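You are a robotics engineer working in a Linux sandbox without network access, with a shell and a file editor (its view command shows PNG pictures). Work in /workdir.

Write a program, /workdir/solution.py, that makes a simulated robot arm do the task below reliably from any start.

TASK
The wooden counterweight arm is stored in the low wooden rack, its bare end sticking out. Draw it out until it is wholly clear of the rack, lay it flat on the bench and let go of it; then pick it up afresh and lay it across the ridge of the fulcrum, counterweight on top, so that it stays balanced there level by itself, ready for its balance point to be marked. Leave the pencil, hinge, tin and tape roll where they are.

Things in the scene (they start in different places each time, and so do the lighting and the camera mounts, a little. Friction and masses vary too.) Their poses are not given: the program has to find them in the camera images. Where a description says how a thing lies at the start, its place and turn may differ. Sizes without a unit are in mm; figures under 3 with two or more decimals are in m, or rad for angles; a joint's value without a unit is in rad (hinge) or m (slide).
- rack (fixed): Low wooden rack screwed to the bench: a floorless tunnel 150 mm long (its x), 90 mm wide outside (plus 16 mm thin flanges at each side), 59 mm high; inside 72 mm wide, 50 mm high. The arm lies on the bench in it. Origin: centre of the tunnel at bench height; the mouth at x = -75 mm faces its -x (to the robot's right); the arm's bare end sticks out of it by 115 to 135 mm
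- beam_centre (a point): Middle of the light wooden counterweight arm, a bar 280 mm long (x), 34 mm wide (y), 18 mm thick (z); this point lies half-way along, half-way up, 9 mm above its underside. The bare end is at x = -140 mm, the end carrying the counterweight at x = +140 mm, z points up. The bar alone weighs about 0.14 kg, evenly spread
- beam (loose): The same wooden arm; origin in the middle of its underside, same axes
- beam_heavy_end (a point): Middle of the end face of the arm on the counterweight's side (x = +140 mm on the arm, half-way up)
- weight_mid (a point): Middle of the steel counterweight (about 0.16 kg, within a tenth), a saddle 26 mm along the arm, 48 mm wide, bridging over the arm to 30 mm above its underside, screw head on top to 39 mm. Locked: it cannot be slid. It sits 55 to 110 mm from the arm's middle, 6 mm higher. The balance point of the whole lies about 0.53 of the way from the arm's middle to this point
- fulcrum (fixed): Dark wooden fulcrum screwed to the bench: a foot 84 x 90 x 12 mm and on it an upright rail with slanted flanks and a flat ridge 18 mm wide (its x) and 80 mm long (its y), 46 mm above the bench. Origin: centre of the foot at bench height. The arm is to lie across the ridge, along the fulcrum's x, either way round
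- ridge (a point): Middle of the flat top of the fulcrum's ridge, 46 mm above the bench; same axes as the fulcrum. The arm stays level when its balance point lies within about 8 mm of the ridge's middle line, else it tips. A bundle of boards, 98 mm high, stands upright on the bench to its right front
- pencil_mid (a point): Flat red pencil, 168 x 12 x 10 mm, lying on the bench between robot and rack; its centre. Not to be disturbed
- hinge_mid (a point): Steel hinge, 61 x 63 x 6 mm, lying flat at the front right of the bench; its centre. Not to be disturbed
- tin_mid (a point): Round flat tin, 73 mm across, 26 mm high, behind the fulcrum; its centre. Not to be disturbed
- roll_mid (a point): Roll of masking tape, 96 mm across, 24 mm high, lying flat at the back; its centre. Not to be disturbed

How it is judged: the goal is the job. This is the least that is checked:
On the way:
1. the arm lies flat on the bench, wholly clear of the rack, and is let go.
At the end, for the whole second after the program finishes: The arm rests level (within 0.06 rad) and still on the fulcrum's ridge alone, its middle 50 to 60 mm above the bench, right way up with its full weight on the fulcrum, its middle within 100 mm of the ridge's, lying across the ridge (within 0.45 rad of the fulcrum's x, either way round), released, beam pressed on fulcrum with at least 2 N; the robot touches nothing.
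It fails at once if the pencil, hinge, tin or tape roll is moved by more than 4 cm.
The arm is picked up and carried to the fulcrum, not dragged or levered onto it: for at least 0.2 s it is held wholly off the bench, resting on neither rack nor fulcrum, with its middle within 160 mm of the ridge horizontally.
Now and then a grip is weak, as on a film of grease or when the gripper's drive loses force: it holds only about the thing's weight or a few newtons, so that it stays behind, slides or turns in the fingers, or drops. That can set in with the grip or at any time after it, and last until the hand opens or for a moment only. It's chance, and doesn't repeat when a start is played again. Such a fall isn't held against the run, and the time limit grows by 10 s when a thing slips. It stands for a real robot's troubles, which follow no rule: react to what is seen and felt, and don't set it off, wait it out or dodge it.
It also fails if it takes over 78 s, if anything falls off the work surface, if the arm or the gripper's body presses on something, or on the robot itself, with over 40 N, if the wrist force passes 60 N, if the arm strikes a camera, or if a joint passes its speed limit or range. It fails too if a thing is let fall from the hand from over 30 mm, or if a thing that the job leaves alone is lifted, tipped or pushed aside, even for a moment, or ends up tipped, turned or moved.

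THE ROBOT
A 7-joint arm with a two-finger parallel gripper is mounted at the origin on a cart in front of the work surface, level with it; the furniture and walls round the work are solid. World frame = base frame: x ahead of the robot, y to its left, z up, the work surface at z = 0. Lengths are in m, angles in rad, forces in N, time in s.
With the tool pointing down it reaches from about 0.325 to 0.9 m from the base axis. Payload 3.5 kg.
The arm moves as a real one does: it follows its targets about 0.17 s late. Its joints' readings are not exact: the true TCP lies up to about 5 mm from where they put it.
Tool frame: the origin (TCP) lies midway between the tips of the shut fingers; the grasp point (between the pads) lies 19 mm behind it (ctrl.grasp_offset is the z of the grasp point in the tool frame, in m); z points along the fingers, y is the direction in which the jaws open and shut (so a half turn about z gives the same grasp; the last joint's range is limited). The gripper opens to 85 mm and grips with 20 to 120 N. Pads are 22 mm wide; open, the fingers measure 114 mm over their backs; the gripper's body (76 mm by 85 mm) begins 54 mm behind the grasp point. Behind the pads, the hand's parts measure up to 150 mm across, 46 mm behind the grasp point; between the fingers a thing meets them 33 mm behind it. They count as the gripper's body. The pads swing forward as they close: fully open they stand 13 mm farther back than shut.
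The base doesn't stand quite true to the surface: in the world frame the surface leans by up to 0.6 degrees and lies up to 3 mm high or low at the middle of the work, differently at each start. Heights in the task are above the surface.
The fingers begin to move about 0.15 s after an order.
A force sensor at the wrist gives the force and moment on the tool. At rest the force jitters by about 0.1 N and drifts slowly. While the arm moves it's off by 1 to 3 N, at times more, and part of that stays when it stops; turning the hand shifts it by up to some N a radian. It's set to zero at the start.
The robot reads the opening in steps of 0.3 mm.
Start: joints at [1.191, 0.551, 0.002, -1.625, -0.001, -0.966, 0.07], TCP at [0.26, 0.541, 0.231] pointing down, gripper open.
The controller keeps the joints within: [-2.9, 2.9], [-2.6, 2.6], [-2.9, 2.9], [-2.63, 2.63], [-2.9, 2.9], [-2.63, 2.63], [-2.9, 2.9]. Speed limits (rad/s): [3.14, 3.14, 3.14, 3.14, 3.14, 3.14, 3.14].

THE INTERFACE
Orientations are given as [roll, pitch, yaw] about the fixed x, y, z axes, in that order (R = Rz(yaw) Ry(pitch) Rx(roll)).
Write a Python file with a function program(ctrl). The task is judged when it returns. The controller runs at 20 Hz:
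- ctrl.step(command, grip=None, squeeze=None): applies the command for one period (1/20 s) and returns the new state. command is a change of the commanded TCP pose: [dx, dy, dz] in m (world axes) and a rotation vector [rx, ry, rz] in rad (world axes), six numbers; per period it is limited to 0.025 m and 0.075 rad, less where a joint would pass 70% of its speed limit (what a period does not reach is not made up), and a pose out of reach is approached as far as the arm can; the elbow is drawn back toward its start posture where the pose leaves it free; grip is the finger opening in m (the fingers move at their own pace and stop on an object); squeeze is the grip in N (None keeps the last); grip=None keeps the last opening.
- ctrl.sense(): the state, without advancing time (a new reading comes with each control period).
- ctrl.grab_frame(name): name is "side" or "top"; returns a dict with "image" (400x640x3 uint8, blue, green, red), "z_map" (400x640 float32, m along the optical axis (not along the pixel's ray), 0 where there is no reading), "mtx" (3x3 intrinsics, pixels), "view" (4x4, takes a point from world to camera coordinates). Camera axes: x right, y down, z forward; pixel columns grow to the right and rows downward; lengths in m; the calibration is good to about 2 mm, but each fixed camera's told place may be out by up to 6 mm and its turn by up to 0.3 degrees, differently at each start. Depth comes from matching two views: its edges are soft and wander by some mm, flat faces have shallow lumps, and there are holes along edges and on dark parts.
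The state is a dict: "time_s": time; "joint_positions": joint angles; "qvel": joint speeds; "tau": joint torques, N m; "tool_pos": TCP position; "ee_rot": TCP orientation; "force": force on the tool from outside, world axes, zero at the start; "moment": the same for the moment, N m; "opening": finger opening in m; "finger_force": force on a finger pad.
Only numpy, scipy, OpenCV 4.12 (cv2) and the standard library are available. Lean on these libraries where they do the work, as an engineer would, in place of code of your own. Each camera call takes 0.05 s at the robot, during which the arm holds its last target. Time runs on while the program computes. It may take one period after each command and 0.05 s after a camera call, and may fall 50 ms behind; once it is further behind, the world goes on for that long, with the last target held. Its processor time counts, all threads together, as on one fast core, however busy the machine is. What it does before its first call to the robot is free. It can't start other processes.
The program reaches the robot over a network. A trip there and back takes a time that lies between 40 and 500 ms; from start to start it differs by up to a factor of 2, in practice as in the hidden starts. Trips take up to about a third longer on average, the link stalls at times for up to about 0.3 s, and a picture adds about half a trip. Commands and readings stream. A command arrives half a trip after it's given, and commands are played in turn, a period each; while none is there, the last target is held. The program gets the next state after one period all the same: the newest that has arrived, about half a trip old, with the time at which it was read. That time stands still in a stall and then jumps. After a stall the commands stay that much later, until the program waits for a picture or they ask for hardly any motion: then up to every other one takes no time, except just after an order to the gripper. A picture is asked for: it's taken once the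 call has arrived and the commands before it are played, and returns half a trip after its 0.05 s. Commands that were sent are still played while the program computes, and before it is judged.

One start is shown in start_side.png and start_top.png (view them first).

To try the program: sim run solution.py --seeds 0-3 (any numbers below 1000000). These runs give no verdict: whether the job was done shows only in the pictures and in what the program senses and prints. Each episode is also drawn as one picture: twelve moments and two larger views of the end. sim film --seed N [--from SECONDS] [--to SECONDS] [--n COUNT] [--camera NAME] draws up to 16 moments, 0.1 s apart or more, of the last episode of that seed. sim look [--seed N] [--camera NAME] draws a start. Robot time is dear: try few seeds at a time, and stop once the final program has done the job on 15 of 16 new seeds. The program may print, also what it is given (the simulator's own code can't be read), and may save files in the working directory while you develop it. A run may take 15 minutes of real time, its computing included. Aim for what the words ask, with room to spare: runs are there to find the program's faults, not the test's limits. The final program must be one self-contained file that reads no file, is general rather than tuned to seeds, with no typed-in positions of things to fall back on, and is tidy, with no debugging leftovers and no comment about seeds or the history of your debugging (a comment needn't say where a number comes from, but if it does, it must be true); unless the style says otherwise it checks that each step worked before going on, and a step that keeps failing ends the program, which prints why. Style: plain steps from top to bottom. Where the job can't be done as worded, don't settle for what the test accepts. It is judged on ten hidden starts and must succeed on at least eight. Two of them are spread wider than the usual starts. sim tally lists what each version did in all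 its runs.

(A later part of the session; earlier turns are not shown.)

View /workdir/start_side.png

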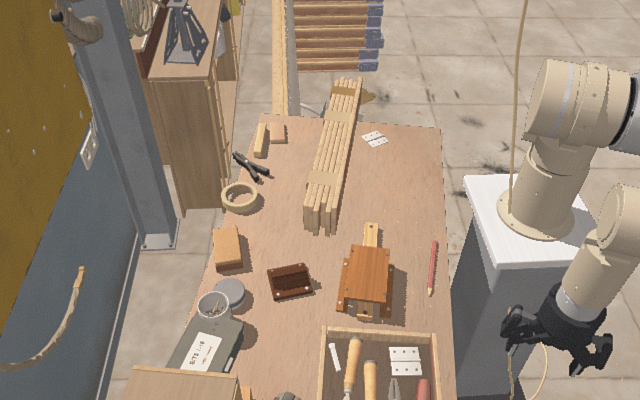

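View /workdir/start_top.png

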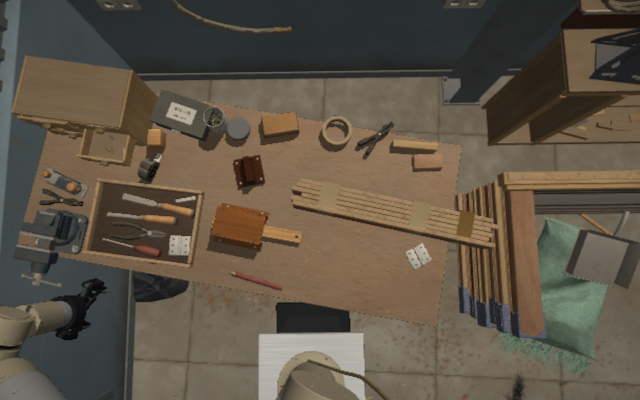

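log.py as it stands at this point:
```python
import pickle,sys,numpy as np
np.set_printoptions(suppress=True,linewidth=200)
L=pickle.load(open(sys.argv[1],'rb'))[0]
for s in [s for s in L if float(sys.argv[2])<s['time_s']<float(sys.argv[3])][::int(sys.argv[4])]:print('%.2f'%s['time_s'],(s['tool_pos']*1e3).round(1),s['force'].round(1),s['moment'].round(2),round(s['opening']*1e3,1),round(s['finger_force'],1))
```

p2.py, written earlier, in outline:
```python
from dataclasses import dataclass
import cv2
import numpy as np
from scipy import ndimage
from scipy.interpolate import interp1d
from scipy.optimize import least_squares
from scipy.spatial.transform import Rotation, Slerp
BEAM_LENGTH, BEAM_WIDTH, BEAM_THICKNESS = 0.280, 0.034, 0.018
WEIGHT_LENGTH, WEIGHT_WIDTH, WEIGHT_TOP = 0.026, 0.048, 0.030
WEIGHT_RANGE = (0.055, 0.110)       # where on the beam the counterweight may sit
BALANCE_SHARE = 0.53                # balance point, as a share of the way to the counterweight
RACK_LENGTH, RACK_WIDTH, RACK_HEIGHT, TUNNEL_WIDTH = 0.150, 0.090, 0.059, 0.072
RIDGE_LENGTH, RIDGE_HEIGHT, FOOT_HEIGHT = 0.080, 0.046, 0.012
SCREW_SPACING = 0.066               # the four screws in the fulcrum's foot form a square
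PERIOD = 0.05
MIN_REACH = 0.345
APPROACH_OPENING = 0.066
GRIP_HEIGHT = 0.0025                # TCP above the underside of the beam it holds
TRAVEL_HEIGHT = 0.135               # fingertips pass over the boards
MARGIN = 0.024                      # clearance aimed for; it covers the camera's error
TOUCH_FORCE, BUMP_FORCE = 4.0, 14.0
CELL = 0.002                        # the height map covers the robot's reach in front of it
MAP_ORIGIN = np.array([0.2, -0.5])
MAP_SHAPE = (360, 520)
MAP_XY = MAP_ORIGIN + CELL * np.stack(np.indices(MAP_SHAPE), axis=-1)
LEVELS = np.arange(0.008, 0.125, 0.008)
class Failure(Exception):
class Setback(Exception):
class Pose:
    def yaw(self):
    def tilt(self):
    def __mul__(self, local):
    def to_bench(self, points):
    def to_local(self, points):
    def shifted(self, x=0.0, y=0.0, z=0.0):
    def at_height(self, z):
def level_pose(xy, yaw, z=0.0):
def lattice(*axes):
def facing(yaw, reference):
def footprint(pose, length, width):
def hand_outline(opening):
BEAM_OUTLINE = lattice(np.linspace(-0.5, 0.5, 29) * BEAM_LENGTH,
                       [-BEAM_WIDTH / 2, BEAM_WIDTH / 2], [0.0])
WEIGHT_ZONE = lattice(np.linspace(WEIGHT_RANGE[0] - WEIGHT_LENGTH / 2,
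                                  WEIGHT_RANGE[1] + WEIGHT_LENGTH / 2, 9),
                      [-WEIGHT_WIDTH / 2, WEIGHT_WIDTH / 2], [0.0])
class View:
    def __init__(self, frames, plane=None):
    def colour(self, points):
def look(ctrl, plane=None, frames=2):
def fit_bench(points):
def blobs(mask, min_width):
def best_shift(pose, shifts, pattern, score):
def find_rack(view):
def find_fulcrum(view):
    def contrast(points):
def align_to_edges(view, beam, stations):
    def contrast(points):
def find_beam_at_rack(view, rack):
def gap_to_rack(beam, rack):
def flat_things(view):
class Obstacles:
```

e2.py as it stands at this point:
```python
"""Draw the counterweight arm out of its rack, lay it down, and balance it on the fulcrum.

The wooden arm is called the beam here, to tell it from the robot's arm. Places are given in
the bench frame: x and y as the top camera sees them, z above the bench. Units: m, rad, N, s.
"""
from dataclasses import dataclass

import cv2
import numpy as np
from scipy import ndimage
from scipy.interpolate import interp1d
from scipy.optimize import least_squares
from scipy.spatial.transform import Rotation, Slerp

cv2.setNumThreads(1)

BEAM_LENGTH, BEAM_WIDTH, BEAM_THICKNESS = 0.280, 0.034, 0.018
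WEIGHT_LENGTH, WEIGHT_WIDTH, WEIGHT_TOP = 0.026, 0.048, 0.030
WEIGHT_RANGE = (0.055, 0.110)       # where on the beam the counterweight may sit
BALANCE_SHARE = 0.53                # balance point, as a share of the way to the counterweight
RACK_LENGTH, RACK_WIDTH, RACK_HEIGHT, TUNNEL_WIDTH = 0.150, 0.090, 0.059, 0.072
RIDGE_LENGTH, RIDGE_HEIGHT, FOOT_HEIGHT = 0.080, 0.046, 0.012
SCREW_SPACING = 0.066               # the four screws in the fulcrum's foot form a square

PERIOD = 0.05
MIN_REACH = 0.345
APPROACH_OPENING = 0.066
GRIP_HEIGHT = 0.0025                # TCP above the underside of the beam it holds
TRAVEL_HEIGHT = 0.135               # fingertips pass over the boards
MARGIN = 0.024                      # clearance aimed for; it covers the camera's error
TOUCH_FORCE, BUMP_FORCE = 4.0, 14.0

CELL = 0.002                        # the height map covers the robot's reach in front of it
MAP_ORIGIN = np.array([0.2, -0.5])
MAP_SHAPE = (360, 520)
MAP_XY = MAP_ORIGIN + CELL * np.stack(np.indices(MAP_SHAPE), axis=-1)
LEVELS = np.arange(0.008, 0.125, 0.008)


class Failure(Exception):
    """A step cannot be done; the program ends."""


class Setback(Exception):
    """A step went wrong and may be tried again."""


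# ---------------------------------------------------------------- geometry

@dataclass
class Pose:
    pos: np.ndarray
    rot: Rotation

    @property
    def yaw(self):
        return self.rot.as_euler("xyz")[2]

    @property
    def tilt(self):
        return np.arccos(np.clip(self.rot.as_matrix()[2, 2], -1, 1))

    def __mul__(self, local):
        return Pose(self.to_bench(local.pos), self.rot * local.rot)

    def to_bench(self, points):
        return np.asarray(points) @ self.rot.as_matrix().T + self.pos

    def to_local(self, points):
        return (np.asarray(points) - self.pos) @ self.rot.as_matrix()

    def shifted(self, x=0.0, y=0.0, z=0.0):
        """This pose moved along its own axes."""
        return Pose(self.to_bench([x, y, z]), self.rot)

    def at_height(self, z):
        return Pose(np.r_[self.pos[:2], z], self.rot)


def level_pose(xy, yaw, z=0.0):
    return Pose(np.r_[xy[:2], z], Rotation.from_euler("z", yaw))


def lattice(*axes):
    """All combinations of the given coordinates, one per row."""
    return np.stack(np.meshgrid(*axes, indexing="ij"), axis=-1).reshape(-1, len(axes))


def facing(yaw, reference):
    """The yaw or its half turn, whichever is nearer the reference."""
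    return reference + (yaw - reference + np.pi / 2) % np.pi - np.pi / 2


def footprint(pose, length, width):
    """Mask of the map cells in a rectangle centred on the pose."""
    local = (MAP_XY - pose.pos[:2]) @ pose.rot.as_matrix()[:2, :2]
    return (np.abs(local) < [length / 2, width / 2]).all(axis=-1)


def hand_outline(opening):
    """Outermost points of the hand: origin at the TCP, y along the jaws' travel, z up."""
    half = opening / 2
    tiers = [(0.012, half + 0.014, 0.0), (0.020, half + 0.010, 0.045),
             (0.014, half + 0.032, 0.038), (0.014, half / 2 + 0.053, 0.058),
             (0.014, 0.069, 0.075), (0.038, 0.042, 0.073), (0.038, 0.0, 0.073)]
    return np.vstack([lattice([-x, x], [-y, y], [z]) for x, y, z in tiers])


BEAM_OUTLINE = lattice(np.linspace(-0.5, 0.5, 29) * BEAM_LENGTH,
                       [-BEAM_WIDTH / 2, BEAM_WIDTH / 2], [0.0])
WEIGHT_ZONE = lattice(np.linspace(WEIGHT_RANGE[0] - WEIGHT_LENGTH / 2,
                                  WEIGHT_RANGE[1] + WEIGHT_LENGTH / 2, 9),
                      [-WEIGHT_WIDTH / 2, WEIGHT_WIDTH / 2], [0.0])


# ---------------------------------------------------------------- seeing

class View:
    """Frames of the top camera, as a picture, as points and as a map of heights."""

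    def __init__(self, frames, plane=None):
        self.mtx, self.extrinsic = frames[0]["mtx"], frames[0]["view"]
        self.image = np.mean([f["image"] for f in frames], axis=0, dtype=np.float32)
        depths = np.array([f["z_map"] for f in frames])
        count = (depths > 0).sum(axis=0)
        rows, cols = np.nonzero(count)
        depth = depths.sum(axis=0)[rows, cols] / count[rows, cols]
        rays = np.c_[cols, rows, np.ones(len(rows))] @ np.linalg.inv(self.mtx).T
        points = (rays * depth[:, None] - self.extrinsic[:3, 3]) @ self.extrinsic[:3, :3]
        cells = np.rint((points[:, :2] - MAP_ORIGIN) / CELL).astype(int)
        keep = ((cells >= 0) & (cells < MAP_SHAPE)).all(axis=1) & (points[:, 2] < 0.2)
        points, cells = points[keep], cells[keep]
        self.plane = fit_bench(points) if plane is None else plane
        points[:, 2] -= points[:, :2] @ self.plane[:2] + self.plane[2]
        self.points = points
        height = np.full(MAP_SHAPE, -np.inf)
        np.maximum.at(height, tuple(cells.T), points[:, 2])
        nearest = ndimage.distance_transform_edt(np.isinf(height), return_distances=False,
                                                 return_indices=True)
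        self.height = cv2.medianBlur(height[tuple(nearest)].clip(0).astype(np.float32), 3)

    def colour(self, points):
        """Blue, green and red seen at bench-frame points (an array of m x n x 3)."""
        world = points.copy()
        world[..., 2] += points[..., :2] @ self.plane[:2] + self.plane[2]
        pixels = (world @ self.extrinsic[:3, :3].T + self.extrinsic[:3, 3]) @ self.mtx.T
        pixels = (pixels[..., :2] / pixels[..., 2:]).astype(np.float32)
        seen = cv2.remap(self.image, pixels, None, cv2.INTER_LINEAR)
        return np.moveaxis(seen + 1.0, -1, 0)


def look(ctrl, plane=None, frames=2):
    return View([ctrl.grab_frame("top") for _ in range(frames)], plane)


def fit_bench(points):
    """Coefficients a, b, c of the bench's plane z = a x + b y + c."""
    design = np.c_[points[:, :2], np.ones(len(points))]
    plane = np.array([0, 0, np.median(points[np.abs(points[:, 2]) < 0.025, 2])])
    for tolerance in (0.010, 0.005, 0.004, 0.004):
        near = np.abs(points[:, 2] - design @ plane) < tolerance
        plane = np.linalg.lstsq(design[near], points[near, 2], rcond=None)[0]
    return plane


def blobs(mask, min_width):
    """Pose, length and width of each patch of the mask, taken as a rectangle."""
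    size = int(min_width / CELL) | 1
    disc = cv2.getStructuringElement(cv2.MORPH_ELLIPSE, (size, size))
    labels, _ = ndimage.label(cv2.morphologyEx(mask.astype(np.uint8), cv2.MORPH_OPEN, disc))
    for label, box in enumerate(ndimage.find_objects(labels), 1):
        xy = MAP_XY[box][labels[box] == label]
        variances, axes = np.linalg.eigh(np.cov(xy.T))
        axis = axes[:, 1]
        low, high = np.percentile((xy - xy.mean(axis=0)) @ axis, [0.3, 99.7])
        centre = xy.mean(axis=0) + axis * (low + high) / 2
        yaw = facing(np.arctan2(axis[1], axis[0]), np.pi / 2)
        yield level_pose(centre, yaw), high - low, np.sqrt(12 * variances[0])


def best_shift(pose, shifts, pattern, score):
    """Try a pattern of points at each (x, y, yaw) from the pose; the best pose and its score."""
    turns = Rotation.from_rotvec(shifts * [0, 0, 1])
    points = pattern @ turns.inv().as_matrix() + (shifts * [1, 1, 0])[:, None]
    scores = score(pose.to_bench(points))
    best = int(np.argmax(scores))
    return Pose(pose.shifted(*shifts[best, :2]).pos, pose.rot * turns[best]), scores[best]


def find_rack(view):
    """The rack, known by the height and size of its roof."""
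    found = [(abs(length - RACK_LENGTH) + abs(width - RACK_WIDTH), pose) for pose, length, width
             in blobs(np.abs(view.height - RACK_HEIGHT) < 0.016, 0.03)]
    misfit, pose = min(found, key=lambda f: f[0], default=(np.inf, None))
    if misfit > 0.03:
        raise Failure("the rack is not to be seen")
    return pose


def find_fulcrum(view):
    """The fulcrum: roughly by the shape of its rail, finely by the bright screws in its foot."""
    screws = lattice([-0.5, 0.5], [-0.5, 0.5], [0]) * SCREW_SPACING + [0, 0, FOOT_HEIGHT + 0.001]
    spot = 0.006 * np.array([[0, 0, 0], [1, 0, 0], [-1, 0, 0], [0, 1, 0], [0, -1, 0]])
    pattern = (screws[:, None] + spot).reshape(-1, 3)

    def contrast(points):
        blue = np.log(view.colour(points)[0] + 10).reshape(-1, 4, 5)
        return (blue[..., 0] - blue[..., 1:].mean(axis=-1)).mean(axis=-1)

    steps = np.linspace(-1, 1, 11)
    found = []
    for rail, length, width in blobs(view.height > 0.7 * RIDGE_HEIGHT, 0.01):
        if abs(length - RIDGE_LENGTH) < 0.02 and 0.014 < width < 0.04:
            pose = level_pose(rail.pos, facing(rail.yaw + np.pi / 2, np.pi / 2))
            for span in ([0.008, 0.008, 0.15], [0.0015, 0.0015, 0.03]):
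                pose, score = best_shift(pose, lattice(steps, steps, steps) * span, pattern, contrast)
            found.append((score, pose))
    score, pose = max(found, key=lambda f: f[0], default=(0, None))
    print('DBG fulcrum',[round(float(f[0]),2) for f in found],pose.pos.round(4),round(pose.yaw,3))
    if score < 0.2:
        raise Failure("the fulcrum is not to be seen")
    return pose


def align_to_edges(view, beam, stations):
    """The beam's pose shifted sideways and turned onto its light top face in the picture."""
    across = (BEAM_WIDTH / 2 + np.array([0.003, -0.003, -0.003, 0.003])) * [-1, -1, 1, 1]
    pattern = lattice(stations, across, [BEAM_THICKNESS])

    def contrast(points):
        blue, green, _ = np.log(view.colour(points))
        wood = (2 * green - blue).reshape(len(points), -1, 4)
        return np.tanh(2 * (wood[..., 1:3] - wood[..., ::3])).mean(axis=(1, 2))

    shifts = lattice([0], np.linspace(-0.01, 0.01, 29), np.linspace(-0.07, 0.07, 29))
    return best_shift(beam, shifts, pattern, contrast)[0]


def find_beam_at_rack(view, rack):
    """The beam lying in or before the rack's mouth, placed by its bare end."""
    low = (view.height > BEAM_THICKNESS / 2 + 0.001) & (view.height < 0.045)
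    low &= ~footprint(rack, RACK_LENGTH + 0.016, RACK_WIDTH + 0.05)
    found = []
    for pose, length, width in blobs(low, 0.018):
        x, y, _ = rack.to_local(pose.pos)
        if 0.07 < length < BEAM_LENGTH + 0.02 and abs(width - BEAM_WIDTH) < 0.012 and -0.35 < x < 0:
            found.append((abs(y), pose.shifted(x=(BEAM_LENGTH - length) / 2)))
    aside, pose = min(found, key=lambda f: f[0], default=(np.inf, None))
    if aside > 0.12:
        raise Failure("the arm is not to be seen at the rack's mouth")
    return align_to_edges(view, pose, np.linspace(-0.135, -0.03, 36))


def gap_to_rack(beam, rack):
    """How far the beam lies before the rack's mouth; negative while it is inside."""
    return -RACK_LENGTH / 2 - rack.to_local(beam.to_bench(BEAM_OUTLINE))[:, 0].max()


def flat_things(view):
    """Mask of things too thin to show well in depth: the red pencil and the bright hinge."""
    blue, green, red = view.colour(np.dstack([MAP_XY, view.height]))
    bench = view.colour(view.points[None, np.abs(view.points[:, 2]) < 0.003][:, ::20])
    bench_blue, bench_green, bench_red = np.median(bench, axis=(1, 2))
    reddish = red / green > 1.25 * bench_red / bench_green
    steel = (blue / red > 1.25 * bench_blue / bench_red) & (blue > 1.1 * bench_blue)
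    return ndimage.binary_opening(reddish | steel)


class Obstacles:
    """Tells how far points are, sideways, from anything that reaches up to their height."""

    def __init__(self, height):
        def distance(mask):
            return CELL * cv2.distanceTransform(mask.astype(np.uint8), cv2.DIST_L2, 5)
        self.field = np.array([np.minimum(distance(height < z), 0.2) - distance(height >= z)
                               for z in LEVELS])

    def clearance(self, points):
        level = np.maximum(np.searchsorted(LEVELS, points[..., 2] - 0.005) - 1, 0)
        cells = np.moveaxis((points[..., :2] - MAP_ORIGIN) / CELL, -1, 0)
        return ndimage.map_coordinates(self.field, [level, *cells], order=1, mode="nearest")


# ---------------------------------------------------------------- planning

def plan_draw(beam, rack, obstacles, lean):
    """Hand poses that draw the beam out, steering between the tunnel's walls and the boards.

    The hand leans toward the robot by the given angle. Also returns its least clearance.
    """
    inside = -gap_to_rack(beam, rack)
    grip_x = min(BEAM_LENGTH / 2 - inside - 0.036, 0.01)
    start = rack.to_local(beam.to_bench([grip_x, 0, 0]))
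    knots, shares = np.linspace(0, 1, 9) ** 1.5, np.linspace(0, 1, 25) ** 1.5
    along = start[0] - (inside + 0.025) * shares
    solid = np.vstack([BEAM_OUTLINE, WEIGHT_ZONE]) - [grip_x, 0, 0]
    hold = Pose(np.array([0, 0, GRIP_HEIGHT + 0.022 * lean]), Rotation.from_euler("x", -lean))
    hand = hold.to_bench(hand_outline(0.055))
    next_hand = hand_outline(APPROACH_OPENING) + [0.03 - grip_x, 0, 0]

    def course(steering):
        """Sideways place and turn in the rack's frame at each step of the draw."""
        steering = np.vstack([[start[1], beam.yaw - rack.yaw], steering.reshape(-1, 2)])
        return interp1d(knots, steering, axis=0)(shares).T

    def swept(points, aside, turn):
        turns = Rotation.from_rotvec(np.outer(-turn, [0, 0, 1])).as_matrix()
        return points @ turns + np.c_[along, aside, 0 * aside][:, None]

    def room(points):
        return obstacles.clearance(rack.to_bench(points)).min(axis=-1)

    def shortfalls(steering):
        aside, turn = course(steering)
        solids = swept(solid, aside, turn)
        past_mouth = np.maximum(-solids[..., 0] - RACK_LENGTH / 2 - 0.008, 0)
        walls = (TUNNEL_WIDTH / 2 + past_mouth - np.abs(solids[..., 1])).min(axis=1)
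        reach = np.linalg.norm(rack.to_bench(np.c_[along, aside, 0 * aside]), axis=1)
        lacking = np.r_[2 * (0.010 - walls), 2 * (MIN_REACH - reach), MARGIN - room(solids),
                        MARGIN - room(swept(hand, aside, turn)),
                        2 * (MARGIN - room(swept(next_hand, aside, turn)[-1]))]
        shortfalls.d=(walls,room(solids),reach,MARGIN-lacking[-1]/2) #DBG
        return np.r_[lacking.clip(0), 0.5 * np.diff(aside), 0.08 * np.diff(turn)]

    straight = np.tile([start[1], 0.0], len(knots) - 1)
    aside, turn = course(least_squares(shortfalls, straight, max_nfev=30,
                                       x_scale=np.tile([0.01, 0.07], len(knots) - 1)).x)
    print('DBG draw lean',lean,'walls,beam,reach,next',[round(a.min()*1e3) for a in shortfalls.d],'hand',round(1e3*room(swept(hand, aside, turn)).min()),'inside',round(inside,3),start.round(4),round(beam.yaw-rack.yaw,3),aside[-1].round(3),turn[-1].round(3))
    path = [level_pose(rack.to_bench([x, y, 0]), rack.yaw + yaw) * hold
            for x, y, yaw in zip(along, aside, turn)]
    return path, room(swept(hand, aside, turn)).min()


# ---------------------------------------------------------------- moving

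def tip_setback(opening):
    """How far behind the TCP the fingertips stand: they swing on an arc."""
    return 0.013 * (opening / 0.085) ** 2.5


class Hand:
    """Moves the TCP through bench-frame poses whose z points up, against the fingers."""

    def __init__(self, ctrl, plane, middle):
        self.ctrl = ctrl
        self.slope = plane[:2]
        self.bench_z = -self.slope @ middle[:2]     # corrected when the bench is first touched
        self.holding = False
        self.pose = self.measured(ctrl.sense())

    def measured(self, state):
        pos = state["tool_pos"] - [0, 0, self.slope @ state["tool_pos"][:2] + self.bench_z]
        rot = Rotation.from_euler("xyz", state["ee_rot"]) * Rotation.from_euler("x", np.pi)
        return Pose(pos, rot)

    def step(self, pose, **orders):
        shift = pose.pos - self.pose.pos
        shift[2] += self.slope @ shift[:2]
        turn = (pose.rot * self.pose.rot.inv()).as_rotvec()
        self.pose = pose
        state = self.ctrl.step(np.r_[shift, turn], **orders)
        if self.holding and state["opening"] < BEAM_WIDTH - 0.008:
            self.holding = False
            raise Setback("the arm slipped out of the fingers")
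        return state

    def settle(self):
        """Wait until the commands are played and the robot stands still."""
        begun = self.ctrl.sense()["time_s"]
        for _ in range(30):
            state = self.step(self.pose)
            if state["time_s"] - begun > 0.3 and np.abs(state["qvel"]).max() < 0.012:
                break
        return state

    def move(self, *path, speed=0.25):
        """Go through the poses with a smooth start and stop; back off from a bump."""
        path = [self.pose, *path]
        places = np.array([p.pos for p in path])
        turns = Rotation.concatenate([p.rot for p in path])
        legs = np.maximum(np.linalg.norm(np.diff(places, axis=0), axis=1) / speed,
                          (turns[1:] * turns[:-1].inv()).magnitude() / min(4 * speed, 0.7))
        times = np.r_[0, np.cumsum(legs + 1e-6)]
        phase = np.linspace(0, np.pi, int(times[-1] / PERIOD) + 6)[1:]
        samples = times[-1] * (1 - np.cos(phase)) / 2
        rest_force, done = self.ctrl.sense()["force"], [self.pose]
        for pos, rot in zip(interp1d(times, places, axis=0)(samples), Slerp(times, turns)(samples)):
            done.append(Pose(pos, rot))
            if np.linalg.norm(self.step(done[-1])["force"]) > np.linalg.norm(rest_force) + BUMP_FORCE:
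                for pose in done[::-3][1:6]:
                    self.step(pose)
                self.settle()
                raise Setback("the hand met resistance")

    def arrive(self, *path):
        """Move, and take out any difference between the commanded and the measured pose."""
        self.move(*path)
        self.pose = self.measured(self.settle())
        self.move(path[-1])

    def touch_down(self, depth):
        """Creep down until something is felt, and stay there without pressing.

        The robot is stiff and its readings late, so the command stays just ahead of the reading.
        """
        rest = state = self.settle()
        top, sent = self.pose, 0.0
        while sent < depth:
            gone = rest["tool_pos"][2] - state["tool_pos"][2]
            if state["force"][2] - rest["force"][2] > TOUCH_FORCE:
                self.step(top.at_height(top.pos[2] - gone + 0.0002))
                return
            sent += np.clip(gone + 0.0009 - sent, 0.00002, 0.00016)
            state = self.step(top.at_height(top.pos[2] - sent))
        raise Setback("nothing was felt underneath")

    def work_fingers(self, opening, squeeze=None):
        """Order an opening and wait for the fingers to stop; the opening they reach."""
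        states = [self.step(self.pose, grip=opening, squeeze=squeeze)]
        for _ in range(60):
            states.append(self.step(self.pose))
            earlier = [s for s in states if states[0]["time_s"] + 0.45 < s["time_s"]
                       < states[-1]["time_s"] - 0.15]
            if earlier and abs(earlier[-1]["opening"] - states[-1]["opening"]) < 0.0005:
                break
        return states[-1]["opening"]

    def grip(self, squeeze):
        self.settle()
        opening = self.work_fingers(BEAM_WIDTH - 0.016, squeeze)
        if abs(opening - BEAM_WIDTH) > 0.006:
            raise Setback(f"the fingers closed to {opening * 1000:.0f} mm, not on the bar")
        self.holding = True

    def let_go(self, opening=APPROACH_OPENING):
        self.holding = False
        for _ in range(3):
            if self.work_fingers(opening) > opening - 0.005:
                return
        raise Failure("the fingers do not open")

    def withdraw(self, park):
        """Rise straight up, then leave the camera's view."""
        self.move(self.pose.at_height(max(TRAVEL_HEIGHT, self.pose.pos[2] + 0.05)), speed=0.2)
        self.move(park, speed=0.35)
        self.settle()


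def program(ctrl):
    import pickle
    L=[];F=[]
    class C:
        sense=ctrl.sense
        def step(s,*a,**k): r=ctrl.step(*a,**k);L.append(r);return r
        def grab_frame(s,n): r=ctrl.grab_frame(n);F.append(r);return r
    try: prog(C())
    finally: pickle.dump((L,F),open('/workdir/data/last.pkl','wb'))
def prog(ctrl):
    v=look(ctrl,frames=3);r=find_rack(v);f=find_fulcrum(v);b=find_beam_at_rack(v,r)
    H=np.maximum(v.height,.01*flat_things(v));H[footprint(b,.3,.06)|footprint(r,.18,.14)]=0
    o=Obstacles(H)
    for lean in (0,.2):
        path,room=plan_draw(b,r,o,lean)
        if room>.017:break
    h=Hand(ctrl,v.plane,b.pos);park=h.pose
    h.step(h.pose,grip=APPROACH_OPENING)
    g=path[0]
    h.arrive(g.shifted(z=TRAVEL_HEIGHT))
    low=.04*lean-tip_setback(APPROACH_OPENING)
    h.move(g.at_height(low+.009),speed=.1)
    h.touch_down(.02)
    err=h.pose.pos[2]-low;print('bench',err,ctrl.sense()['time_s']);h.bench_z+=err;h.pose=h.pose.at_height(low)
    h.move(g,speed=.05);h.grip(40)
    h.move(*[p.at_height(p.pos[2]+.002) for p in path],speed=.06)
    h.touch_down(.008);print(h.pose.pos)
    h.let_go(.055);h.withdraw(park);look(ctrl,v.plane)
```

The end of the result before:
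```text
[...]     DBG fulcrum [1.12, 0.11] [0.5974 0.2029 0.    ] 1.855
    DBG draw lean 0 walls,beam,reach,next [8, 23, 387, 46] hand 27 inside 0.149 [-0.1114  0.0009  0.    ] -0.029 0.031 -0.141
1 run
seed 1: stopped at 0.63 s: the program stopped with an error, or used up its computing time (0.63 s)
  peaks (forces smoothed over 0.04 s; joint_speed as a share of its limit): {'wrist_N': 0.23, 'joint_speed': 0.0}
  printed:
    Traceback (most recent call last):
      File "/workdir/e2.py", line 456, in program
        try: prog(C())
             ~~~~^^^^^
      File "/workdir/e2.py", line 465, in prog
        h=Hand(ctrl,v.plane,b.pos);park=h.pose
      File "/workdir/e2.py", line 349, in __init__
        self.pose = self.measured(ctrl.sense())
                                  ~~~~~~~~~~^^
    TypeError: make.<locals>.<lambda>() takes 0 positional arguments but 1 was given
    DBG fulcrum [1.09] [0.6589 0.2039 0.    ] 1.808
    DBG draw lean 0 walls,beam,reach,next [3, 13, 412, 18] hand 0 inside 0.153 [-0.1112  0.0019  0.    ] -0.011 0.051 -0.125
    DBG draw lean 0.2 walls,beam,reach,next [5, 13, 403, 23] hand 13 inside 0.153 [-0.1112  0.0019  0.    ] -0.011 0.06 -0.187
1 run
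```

```bash
cd /workdir; sed -i 's/sense=ctrl.sense/sense=staticmethod(ctrl.sense)/' e2.py
for s in 29 1; do sim run e2.py --seeds $s; mv data/last.pkl data/d$s.pkl; done
python3 log.py data/d29.pkl 7 18 4;python3 log.py data/d1.pkl 7 19 4
```

```text
seed 29: ran (26.39 s, 0.38 s of it while the program computed)
  peaks (forces smoothed over 0.04 s; joint_speed as a share of its limit): {'wrist_N': 15.11, 'joint_speed': 0.46}
  printed:
    DBG fulcrum [1.12, 0.11] [0.5974 0.2029 0.    ] 1.855
    DBG draw lean 0 walls,beam,reach,next [8, 23, 387, 46] hand 27 inside 0.149 [-0.1114  0.0009  0.    ] -0.029 0.031 -0.141
    bench 0.0010971752856154668 11.9833
    [ 0.35394385 -0.15740761  0.00292768]
seed 29 drawn, picture: /workdir/pics/film_16_29.png
1 run
seed 1: ran (28.67 s, 0.66 s of it while the program computed)
  peaks (forces smoothed over 0.04 s; joint_speed as a share of its limit): {'wrist_N': 17.52, 'joint_speed': 0.46}
  printed:
    DBG fulcrum [1.09] [0.6589 0.2039 0.    ] 1.808
    DBG draw lean 0 walls,beam,reach,next [3, 13, 412, 18] hand 0 inside 0.153 [-0.1112  0.0019  0.    ] -0.011 0.051 -0.125
    DBG draw lean 0.2 walls,beam,reach,next [5, 13, 403, 23] hand 13 inside 0.153 [-0.1112  0.0019  0.    ] -0.011 0.06 -0.187
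    bench 0.0014683678509617086 12.1917
    [ 0.39516074 -0.07750631  0.00419056]
seed 1 drawn, picture: /workdir/pics/film_17_1.png
1 run
7.01 [420.6   6.2   4.6] [-0.4  0.5 -0.2] [-0.    0.03  0.  ] 65.9 0.0
7.22 [420.8   6.3   3. ] [-0.6  0.2 -0.1] [-0.   -0.    0.01] 65.9 0.0
7.42 [420.5   6.5   2.7] [-0.5  0.3 -0.2] [0.01 0.01 0.  ] 65.9 0.0
7.62 [420.9   6.2   2.5] [-0.6  0.   0. ] [0.01 0.01 0.  ] 65.9 0.0
7.83 [420.8   6.2   2.5] [-0.6  0.2 -0.1] [-0.    0.01  0.01] 65.9 0.0
8.03 [420.7   6.2   2.5] [-0.6  0.2 -0.1] [-0.01  0.    0.01] 65.9 0.0
8.23 [420.7   6.2   2.3] [-0.4  0.3  0. ] [0.   0.01 0.01] 65.9 0.0
8.43 [420.3   6.2   1.7] [-0.4  0.3 -0.2] [-0.01  0.    0.  ] 65.9 0.0
8.63 [420.5   6.2   1.2] [-0.5  0.4 -0.5] [0.   0.01 0.01] 65.9 0.0
8.82 [420.6   6.2   0.7] [-0.5  0.3  0.1] [-0.01  0.    0.01] 65.9 0.0
8.88 [420.6   6.2   0.5] [-0.4  0.2  0. ] [-0.   -0.    0.01] 65.9 0.0
9.22 [420.6   6.2  -0.2] [-0.5  0.4 -0.3] [-0.    0.01 -0.01] 65.9 0.0
9.43 [420.7   6.2  -0.3] [-0.6  0.5  0.2] [0.01 0.01 0.01] 65.9 0.0
9.62 [420.7   6.2  -0.6] [-0.2  0.5 -0.1] [-0.01  0.01  0.  ] 65.9 0.0
9.83 [420.6   6.2  -1.2] [-0.7  0.4  0. ] [-0.01  0.    0.  ] 65.9 0.0
10.01 [420.7   6.2  -1.3] [-0.4  0.4  0.1] [ 0. -0.  0.] 65.9 0.0
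10.22 [420.7   6.2  -1.9] [-0.2  0.6  0. ] [-0.    0.01  0.  ] 65.9 0.0
10.43 [420.7   6.2  -2.2] [-0.3  0.5  0.2] [0.   0.01 0.01] 65.9 0.0
10.62 [420.7   6.2  -2.6] [-0.4  0.3 -0.1] [-0.01  0.    0.01] 65.9 0.0
10.82 [420.7   6.2  -3. ] [-0.4  0.4 -0. ] [-0.    0.02  0.01] 65.9 0.0
11.03 [420.7   6.3  -3.4] [-0.2  0.3  0.2] [0.   0.   0.01] 65.9 0.0
11.22 [420.7   6.3  -4.1] [-0.2  0.1  0.2] [0.01 0.   0.01] 65.9 0.0
11.43 [420.7   6.3  -4.5] [ 0.1  0.2 -0.1] [ 0.02  0.02 -0.01] 65.9 0.0
11.62 [420.7   6.3  -5.1] [-0.3  0.3 -0.2] [0.   0.01 0.01] 65.9 0.0
11.83 [420.7   6.2  -5.5] [-0.5  0.5  2.5] [ 0.04 -0.    0.01] 65.9 1.3
12.02 [420.7   6.2  -5.6] [-1.3  1.7 10.4] [0.17 0.09 0.02] 65.9 5.3
12.22 [420.7   6.2  -5.6] [-1.6  1.3 11. ] [0.12 0.19 0.01] 65.9 5.5
12.43 [420.4   5.9  -2.1] [-0.3  0.3 -0.2] [-0.   -0.    0.01] 65.9 0.0
12.62 [421.1   6.2   3.5] [-0.1  0.4 -0.1] [-0.    0.01  0.01] 65.9 0.0
12.82 [420.7   6.2   4. ] [-0.3  0.3 -0.2] [-0.01  0.02 -0.  ] 65.9 0.0
13.03 [420.7   6.2   4. ] [-0.3  0.3 -0.3] [-0.01  0.    0.  ] 63.7 0.0
13.22 [420.9   6.1   4.1] [ 1.9 -0.3  2. ] [ 0.1   0.13 -0.03] 34.1 2.8
13.43 [421.1   6.1   4.3] [-0.1  0.7  6.5] [ 0.08  0.   -0.01] 33.0 41.3
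13.63 [421.1   6.1   4.3] [0.1 1.  5.4] [ 0.14 -0.03 -0.05] 33.0 41.2
13.81 [420.8   6.2   4.4] [ 0.   0.3 -1.6] [-0.02 -0.08 -0.04] 33.0 40.4
14.03 [419.4   4.3   6. ] [ 0.1  1.5 -2.9] [-0.15  0.06  0.  ] 33.0 40.2
14.23 [416.2  -2.7   6.2] [ 0.4  1.4 -2.6] [-0.17  0.05  0.  ] 33.0 40.2
14.43 [413.5 -12.3   6.3] [-0.8  1.1 -3.3] [-0.17  0.05  0.01] 33.0 40.2
14.62 [410.1 -23.8   6.4] [-0.1  0.9 -3.4] [-0.19  0.06  0.02] 33.0 40.2
14.82 [405.8 -37.8   6.5] [ 0.6 -0.1 -2.1] [-0.19  0.05  0.01] 33.0 40.2
15.03 [400.7 -53.2   6.7] [-1.   0.4 -3.9] [-0.18  0.05  0.01] 33.0 40.2
15.22 [394.6 -69.3   6.9] [-0.5  0.  -3.3] [-0.19  0.07 -0.01] 33.0 40.2
15.41 [388.4 -84.1   7. ] [-0.4  0.  -2.8] [-0.19  0.06 -0.  ] 33.0 40.2
15.62 [ 380.9 -101.     7.2] [-1.  -0.5 -2.9] [-0.18  0.07  0.  ] 33.0 40.2
15.83 [ 373.9 -116.2    7.3] [-0.1  0.  -3.4] [-0.19  0.07  0.  ] 33.0 40.2
16.02 [ 368.4 -128.2    7.5] [ 0.2  0.7 -3.5] [-0.19  0.07 -0.  ] 33.0 40.2
16.23 [ 362.5 -140.1    7.6] [-0.4  0.1 -2.8] [-0.2   0.07  0.01] 33.0 40.2
16.43 [ 358.5 -148.2    7.7] [-0.8  0.3 -2.6] [-0.19  0.07  0.01] 33.0 40.2
16.62 [ 355.8 -153.8    7.7] [-0.8  0.2 -3. ] [-0.18  0.08  0.  ] 33.0 40.2
16.82 [ 354.4 -156.5    7.7] [-0.1  0.1 -2.7] [-0.19  0.07  0.  ] 33.0 40.2
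17.02 [ 354.1 -156.7    7.7] [ 0.2  0.6 -2.7] [-0.19  0.09  0.01] 33.0 40.2
17.22 [ 354.2 -157.4    8. ] [ 0.4  0.2 -2.8] [-0.21  0.08 -0.01] 33.0 40.2
17.42 [ 353.9 -157.7    7.9] [ 0.2 -0.1 -3. ] [-0.19  0.08 -0.  ] 33.0 40.2
17.62 [ 353.9 -157.5    7.8] [-0.1  0.3 -2.6] [-0.18  0.08 -0.  ] 33.0 40.2
17.82 [ 353.9 -157.4    7.8] [ 0.   0.2 -2.8] [-0.18  0.08  0.01] 33.0 40.2
7.04 [479.2  89.6  10.9] [0.4 0.8 0.1] [ 0.04  0.17 -0.01] 65.9 0.0
7.23 [479.9  89.7  10.6] [0.1 0.3 0.2] [ 0.03  0.17 -0.  ] 65.9 0.0
7.45 [480.   89.7  10.3] [0.1 0.5 0.6] [0.03 0.17 0.01] 65.9 0.0
7.65 [479.7  89.7  10.1] [-0.   0.4  0.3] [ 0.03  0.16 -0.01] 65.9 0.0
7.84 [479.5  89.7  10. ] [-0.1  0.7  0.5] [0.04 0.17 0.01] 65.9 0.0
8.03 [479.5  89.8   9.9] [0.  0.4 0.4] [ 0.04  0.16 -0.  ] 65.9 0.0
8.22 [479.5  89.9   9.9] [-0.2  0.4  0.7] [0.04 0.16 0.01] 65.9 0.0
8.44 [479.5  89.8   9.9] [-0.1  0.7  0.4] [0.03 0.17 0.  ] 65.9 0.0
8.63 [479.5  89.7   9.8] [-0.2  0.7  0.6] [0.04 0.16 0.01] 65.9 0.0
8.84 [479.4  89.5   9.2] [0.  0.5 0.6] [0.05 0.16 0.  ] 65.9 0.0
9.05 [479.4  89.4   8.8] [0.1 0.6 0.3] [0.04 0.16 0.  ] 65.9 0.0
9.24 [479.4  89.3   8.4] [-0.1  0.7  0.5] [ 0.03  0.17 -0.01] 65.9 0.0
9.44 [479.4  89.2   8. ] [-0.3  0.6  0.5] [ 0.03  0.17 -0.01] 65.9 0.0
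9.64 [479.5  89.1   7.6] [0.  0.5 0.5] [ 0.04  0.15 -0.  ] 65.9 0.0
9.83 [479.5  89.3   7.1] [0.1 0.6 0.5] [ 0.04  0.17 -0.01] 65.9 0.0
10.04 [479.5  89.4   6.7] [0.1 0.3 0.4] [0.04 0.16 0.01] 65.9 0.0
10.24 [479.5  89.5   6.2] [0.1 0.5 0.6] [0.04 0.17 0.  ] 65.9 0.0
10.44 [479.5  89.5   5.8] [0.2 0.5 0.8] [0.03 0.16 0.  ] 65.9 0.0
10.64 [479.5  89.5   5.3] [0.2 0.4 0.3] [ 0.03  0.16 -0.  ] 65.9 0.0
10.82 [479.5  89.5   4.9] [-0.1  0.8  0.3] [0.03 0.16 0.  ] 65.9 0.0
11.04 [479.5  89.5   4.4] [-0.   0.4  0.4] [ 0.03  0.16 -0.01] 65.9 0.0
11.25 [479.5  89.5   3.9] [0.3 0.7 0.5] [ 0.03  0.16 -0.01] 65.9 0.0
11.44 [479.5  89.5   3.5] [0.2 0.2 0.3] [0.03 0.17 0.01] 65.9 0.0
11.64 [479.5  89.5   3. ] [0.3 0.4 0.3] [ 0.03  0.15 -0.01] 65.9 0.0
11.84 [479.5  89.5   2.6] [0.1 0.2 0.5] [ 0.03  0.16 -0.01] 65.9 0.0
12.04 [479.5  89.5   2.2] [0.1 0.6 3. ] [0.08 0.23 0.  ] 65.9 1.3
12.24 [479.5  89.5   2. ] [-1.3  1.3  9.3] [0.22 0.44 0.01] 65.9 4.4
12.44 [479.6  89.5   2. ] [-1.5  1.1  9.9] [ 0.19  0.52 -0.  ] 65.9 4.7
12.64 [479.3  89.8   4.2] [-0.   0.7  0.6] [0.04 0.16 0.01] 65.9 0.0
12.85 [479.8  89.7   8.1] [0.2 0.9 0.5] [0.02 0.17 0.01] 65.9 0.0
13.04 [479.5  89.6   8.2] [-0.   0.7  0.3] [0.02 0.16 0.01] 65.9 0.0
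13.24 [479.5  89.5   8.2] [0.1 0.4 0.2] [0.03 0.16 0.01] 56.5 0.0
13.44 [480.1  89.6   8.8] [-1.8  2.1  9.7] [0.38 0.06 0.02] 33.5 40.3
13.64 [480.1  89.6   8.8] [-0.8  1.5  6.9] [ 0.16  0.06 -0.03] 33.5 39.8
13.84 [480.1  89.6   8.7] [-0.8  1.3  6.8] [ 0.12  0.04 -0.03] 33.5 39.8
14.05 [479.6  89.6   8.9] [ 0.6  0.5 -0.7] [ 0.08  0.12 -0.04] 33.5 38.8
14.23 [478.9  89.5  10.1] [-0.1  0.7 -1. ] [0.01 0.28 0.06] 33.5 38.9
14.44 [475.3  88.4  10.6] [-0.4  1.2 -2.4] [0.03 0.26 0.04] 33.5 38.9
14.65 [470.6  86.8  10.6] [ 0.1  0.4 -1.4] [0.05 0.26 0.04] 33.5 38.9
14.84 [464.9  85.   10.4] [ 0.1  1.3 -1. ] [0.07 0.25 0.03] 33.5 38.9
15.04 [460.3  74.4  10.2] [-0.   0.3 -1.3] [0.04 0.23 0.02] 33.5 38.9
15.24 [456.4  60.5  10.4] [ 0.1  0.7 -2. ] [0.06 0.24 0.02] 33.5 38.9
15.44 [452.3  45.2  10.4] [-0.1  0.3 -0.8] [0.07 0.23 0.03] 33.5 38.9
15.64 [448.7  28.6  10.4] [-0.7  0.4 -2.1] [0.08 0.22 0.01] 33.5 38.9
15.84 [445.3  14.9  10.8] [-0.5  2.   5.7] [ 0.36  0.17 -0.  ] 33.0 38.8
16.04 [439.8  -1.1  10.6] [0.3 1.6 2.8] [0.3  0.01 0.05] 33.0 37.3
16.24 [433.7 -17.3  10.4] [0.2 3.3 3.3] [0.31 0.02 0.05] 33.0 37.6
16.44 [429.5 -33.1  10.4] [0.1 2.1 3.8] [0.31 0.04 0.05] 33.0 37.8
16.65 [425.6 -48.1  10.4] [0.7 1.2 2.9] [ 0.22 -0.    0.02] 33.0 34.7
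16.83 [417.7 -56.8  10.4] [1.1 1.8 2.2] [ 0.22 -0.07  0.01] 33.0 34.6
17.04 [409.3 -64.6  10.5] [0.8 1.2 3.3] [ 0.25 -0.09  0.02] 33.0 34.6
17.22 [403.5 -69.9  10.5] [0.8 1.7 2.7] [ 0.22 -0.07  0.02] 33.0 34.7
17.44 [398.4 -74.6  10.5] [0.8 1.3 3.4] [ 0.23 -0.07  0.01] 33.0 34.7
17.64 [395.9 -76.9  10.5] [0.6 1.6 3.3] [ 0.24 -0.08  0.03] 33.0 34.6
17.85 [395.4 -77.4  10.5] [1.1 1.7 3.2] [ 0.23 -0.08  0.01] 33.0 34.6
18.04 [395.1 -77.5  10.5] [0.8 1.4 2.4] [ 0.18 -0.07  0.01] 33.0 34.6
18.24 [394.8 -77.6  10.5] [0.8 0.9 2.9] [ 0.1  -0.06 -0.01] 33.0 34.6
18.45 [394.8 -77.6  10.5] [0.1 0.9 3.4] [ 0.07  0.02 -0.01] 33.0 34.6
18.64 [394.9 -77.6  10.5] [0.1 0.5 3.9] [ 0.05  0.09 -0.01] 33.0 34.7
18.84 [394.9 -77.6  10.5] [-0.5  0.6  4. ] [ 0.02  0.15 -0.02] 33.0 34.8
```

```bash
cd /workdir; python3 log.py data/d1.pkl 19 25 4; python3 - <<'E'
from p2 import *
import pickle
R=[]
for s in (29,1):
    L,F=pickle.load(open(f'data/d{s}.pkl','rb'));v0=View(F[:3]);v=View(F[3:],v0.plane);r=find_rack(v0);b=find_beam_at_rack(v,r);print(gap_to_rack(b,r),b.pos,b.yaw)
    P=b.to_bench(lattice(np.arange(-.2,.2,.0005),np.arange(-.06,.06,.0005),[.018])).reshape(800,240,3)
    im=np.moveaxis(v.colour(P),0,-1).clip(0,255).astype('u1');h=ndimage.map_coordinates(v.height,np.moveaxis((P[...,:2]-MAP_ORIGIN)/CELL,-1,0),order=0)
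    R.append(np.hstack([im.transpose(1,0,2),cv2.applyColorMap((h.T/.05*255).clip(0,255).astype('u1'),cv2.COLORMAP_TURBO)]))
cv2.imwrite('a.png',np.vstack(R))
E
```

View /workdir/a.png

View /workdir/pics/film_17_1.png

```text
19.04 [394.9 -77.6  10.5] [-0.6  0.1  3.7] [-0.02  0.21 -0.04] 33.0 34.7
19.24 [394.9 -77.6  10.4] [-0.8  0.3  4. ] [-0.03  0.27 -0.05] 33.0 34.6
19.45 [395.  -77.5  10.2] [-0.8 -0.4  4.2] [-0.05  0.25 -0.06] 33.0 34.7
19.64 [395.1 -77.4   9.7] [-1.   0.1  4.3] [ 0.06  0.27 -0.04] 33.0 34.7
19.84 [395.2 -77.4   9.3] [-0.9  0.5  4.1] [ 0.12  0.25 -0.02] 33.0 34.7
20.04 [395.2 -77.5   8.8] [-1.   0.6  4.2] [ 0.12  0.22 -0.03] 33.2 34.7
20.23 [395.3 -77.5   8.4] [-0.5  0.9  3.9] [ 0.09  0.19 -0.03] 33.2 34.7
20.45 [395.3 -77.6   7.9] [-0.1  0.5  3.6] [ 0.06  0.14 -0.04] 33.2 34.7
20.64 [395.4 -77.6   7.5] [-0.1  0.3  4. ] [ 0.03  0.08 -0.04] 33.2 34.7
20.84 [395.5 -77.6   7. ] [ 0.3 -0.2  4.2] [-0.   -0.01 -0.04] 33.2 34.7
21.03 [395.5 -77.6   6.6] [ 0.6 -0.1  4.1] [-0.04 -0.08 -0.04] 33.2 34.7
21.23 [395.6 -77.6   6.2] [ 1.1 -0.3  4.1] [-0.06 -0.2  -0.04] 33.2 34.7
21.43 [395.5 -77.6   5.8] [ 1.6 -0.3  4.8] [-0.07 -0.24 -0.05] 33.2 34.8
21.64 [395.6 -77.6   5.5] [ 1.2  0.7 10.5] [ 0.06 -0.24 -0.02] 33.2 35.1
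21.84 [395.5 -77.6   5.5] [-0.1  2.1 18.1] [ 0.29 -0.23  0.01] 33.2 46.2
22.04 [394.6 -77.2   5.1] [-0.7  0.5  0.2] [0.08 0.24 0.  ] 51.2 0.0
22.24 [394.7 -77.3   5.3] [0.4 0.3 0.3] [ 0.05  0.12 -0.01] 55.1 0.0
22.44 [394.8 -77.5   5.6] [0.2 0.4 0.5] [0.06 0.16 0.01] 55.1 0.0
22.65 [394.9 -77.4   5.9] [-0.3 -0.   0.3] [0.06 0.16 0.  ] 55.1 0.0
22.84 [393.7 -77.4  18.1] [-0.2  1.1 -0. ] [ 0.05  0.16 -0.01] 55.1 0.0
23.03 [394.3 -77.7  52.3] [ 0.3  0.7 -0.8] [ 0.06  0.15 -0.  ] 55.1 0.0
23.23 [395.2 -77.5  96.5] [0.3 0.1 0.9] [ 0.04  0.15 -0.  ] 55.1 0.0
23.44 [395.4 -77.1 129.9] [-0.4  0.3  0.5] [0.06 0.14 0.01] 55.1 0.0
23.64 [393.8 -74.  136.8] [-0.9 -0.3 -0.3] [ 0.    0.16 -0.01] 55.1 0.0
23.83 [388.1 -51.5 139.8] [ 0.2 -0.8 -0.2] [ 0.    0.15 -0.  ] 55.1 0.0
24.05 [376.6   3.1 148. ] [0.1 1.2 0.5] [ 0.    0.12 -0.02] 55.1 0.0
24.24 [361.9  72.3 158. ] [ 0.9 -1.   0.4] [ 0.03  0.12 -0.  ] 55.1 0.0
24.43 [344.1 155.1 170. ] [ 0.3 -1.4 -0.1] [0.03 0.09 0.01] 55.1 0.0
24.64 [322.9 251.6 184.2] [-0.5  0.4 -1.3] [0.01 0.06 0.01] 55.1 0.0
24.85 [301.3 346.5 197.7] [0.1 0.9 1.2] [0.05 0.05 0.01] 55.1 0.0
0.027599498634008596 [ 0.36774393 -0.11743858  0.        ] 1.2100186279927532
0.019505277431785553 [ 0.40807795 -0.02521802  0.        ] 1.2441190557916513
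```

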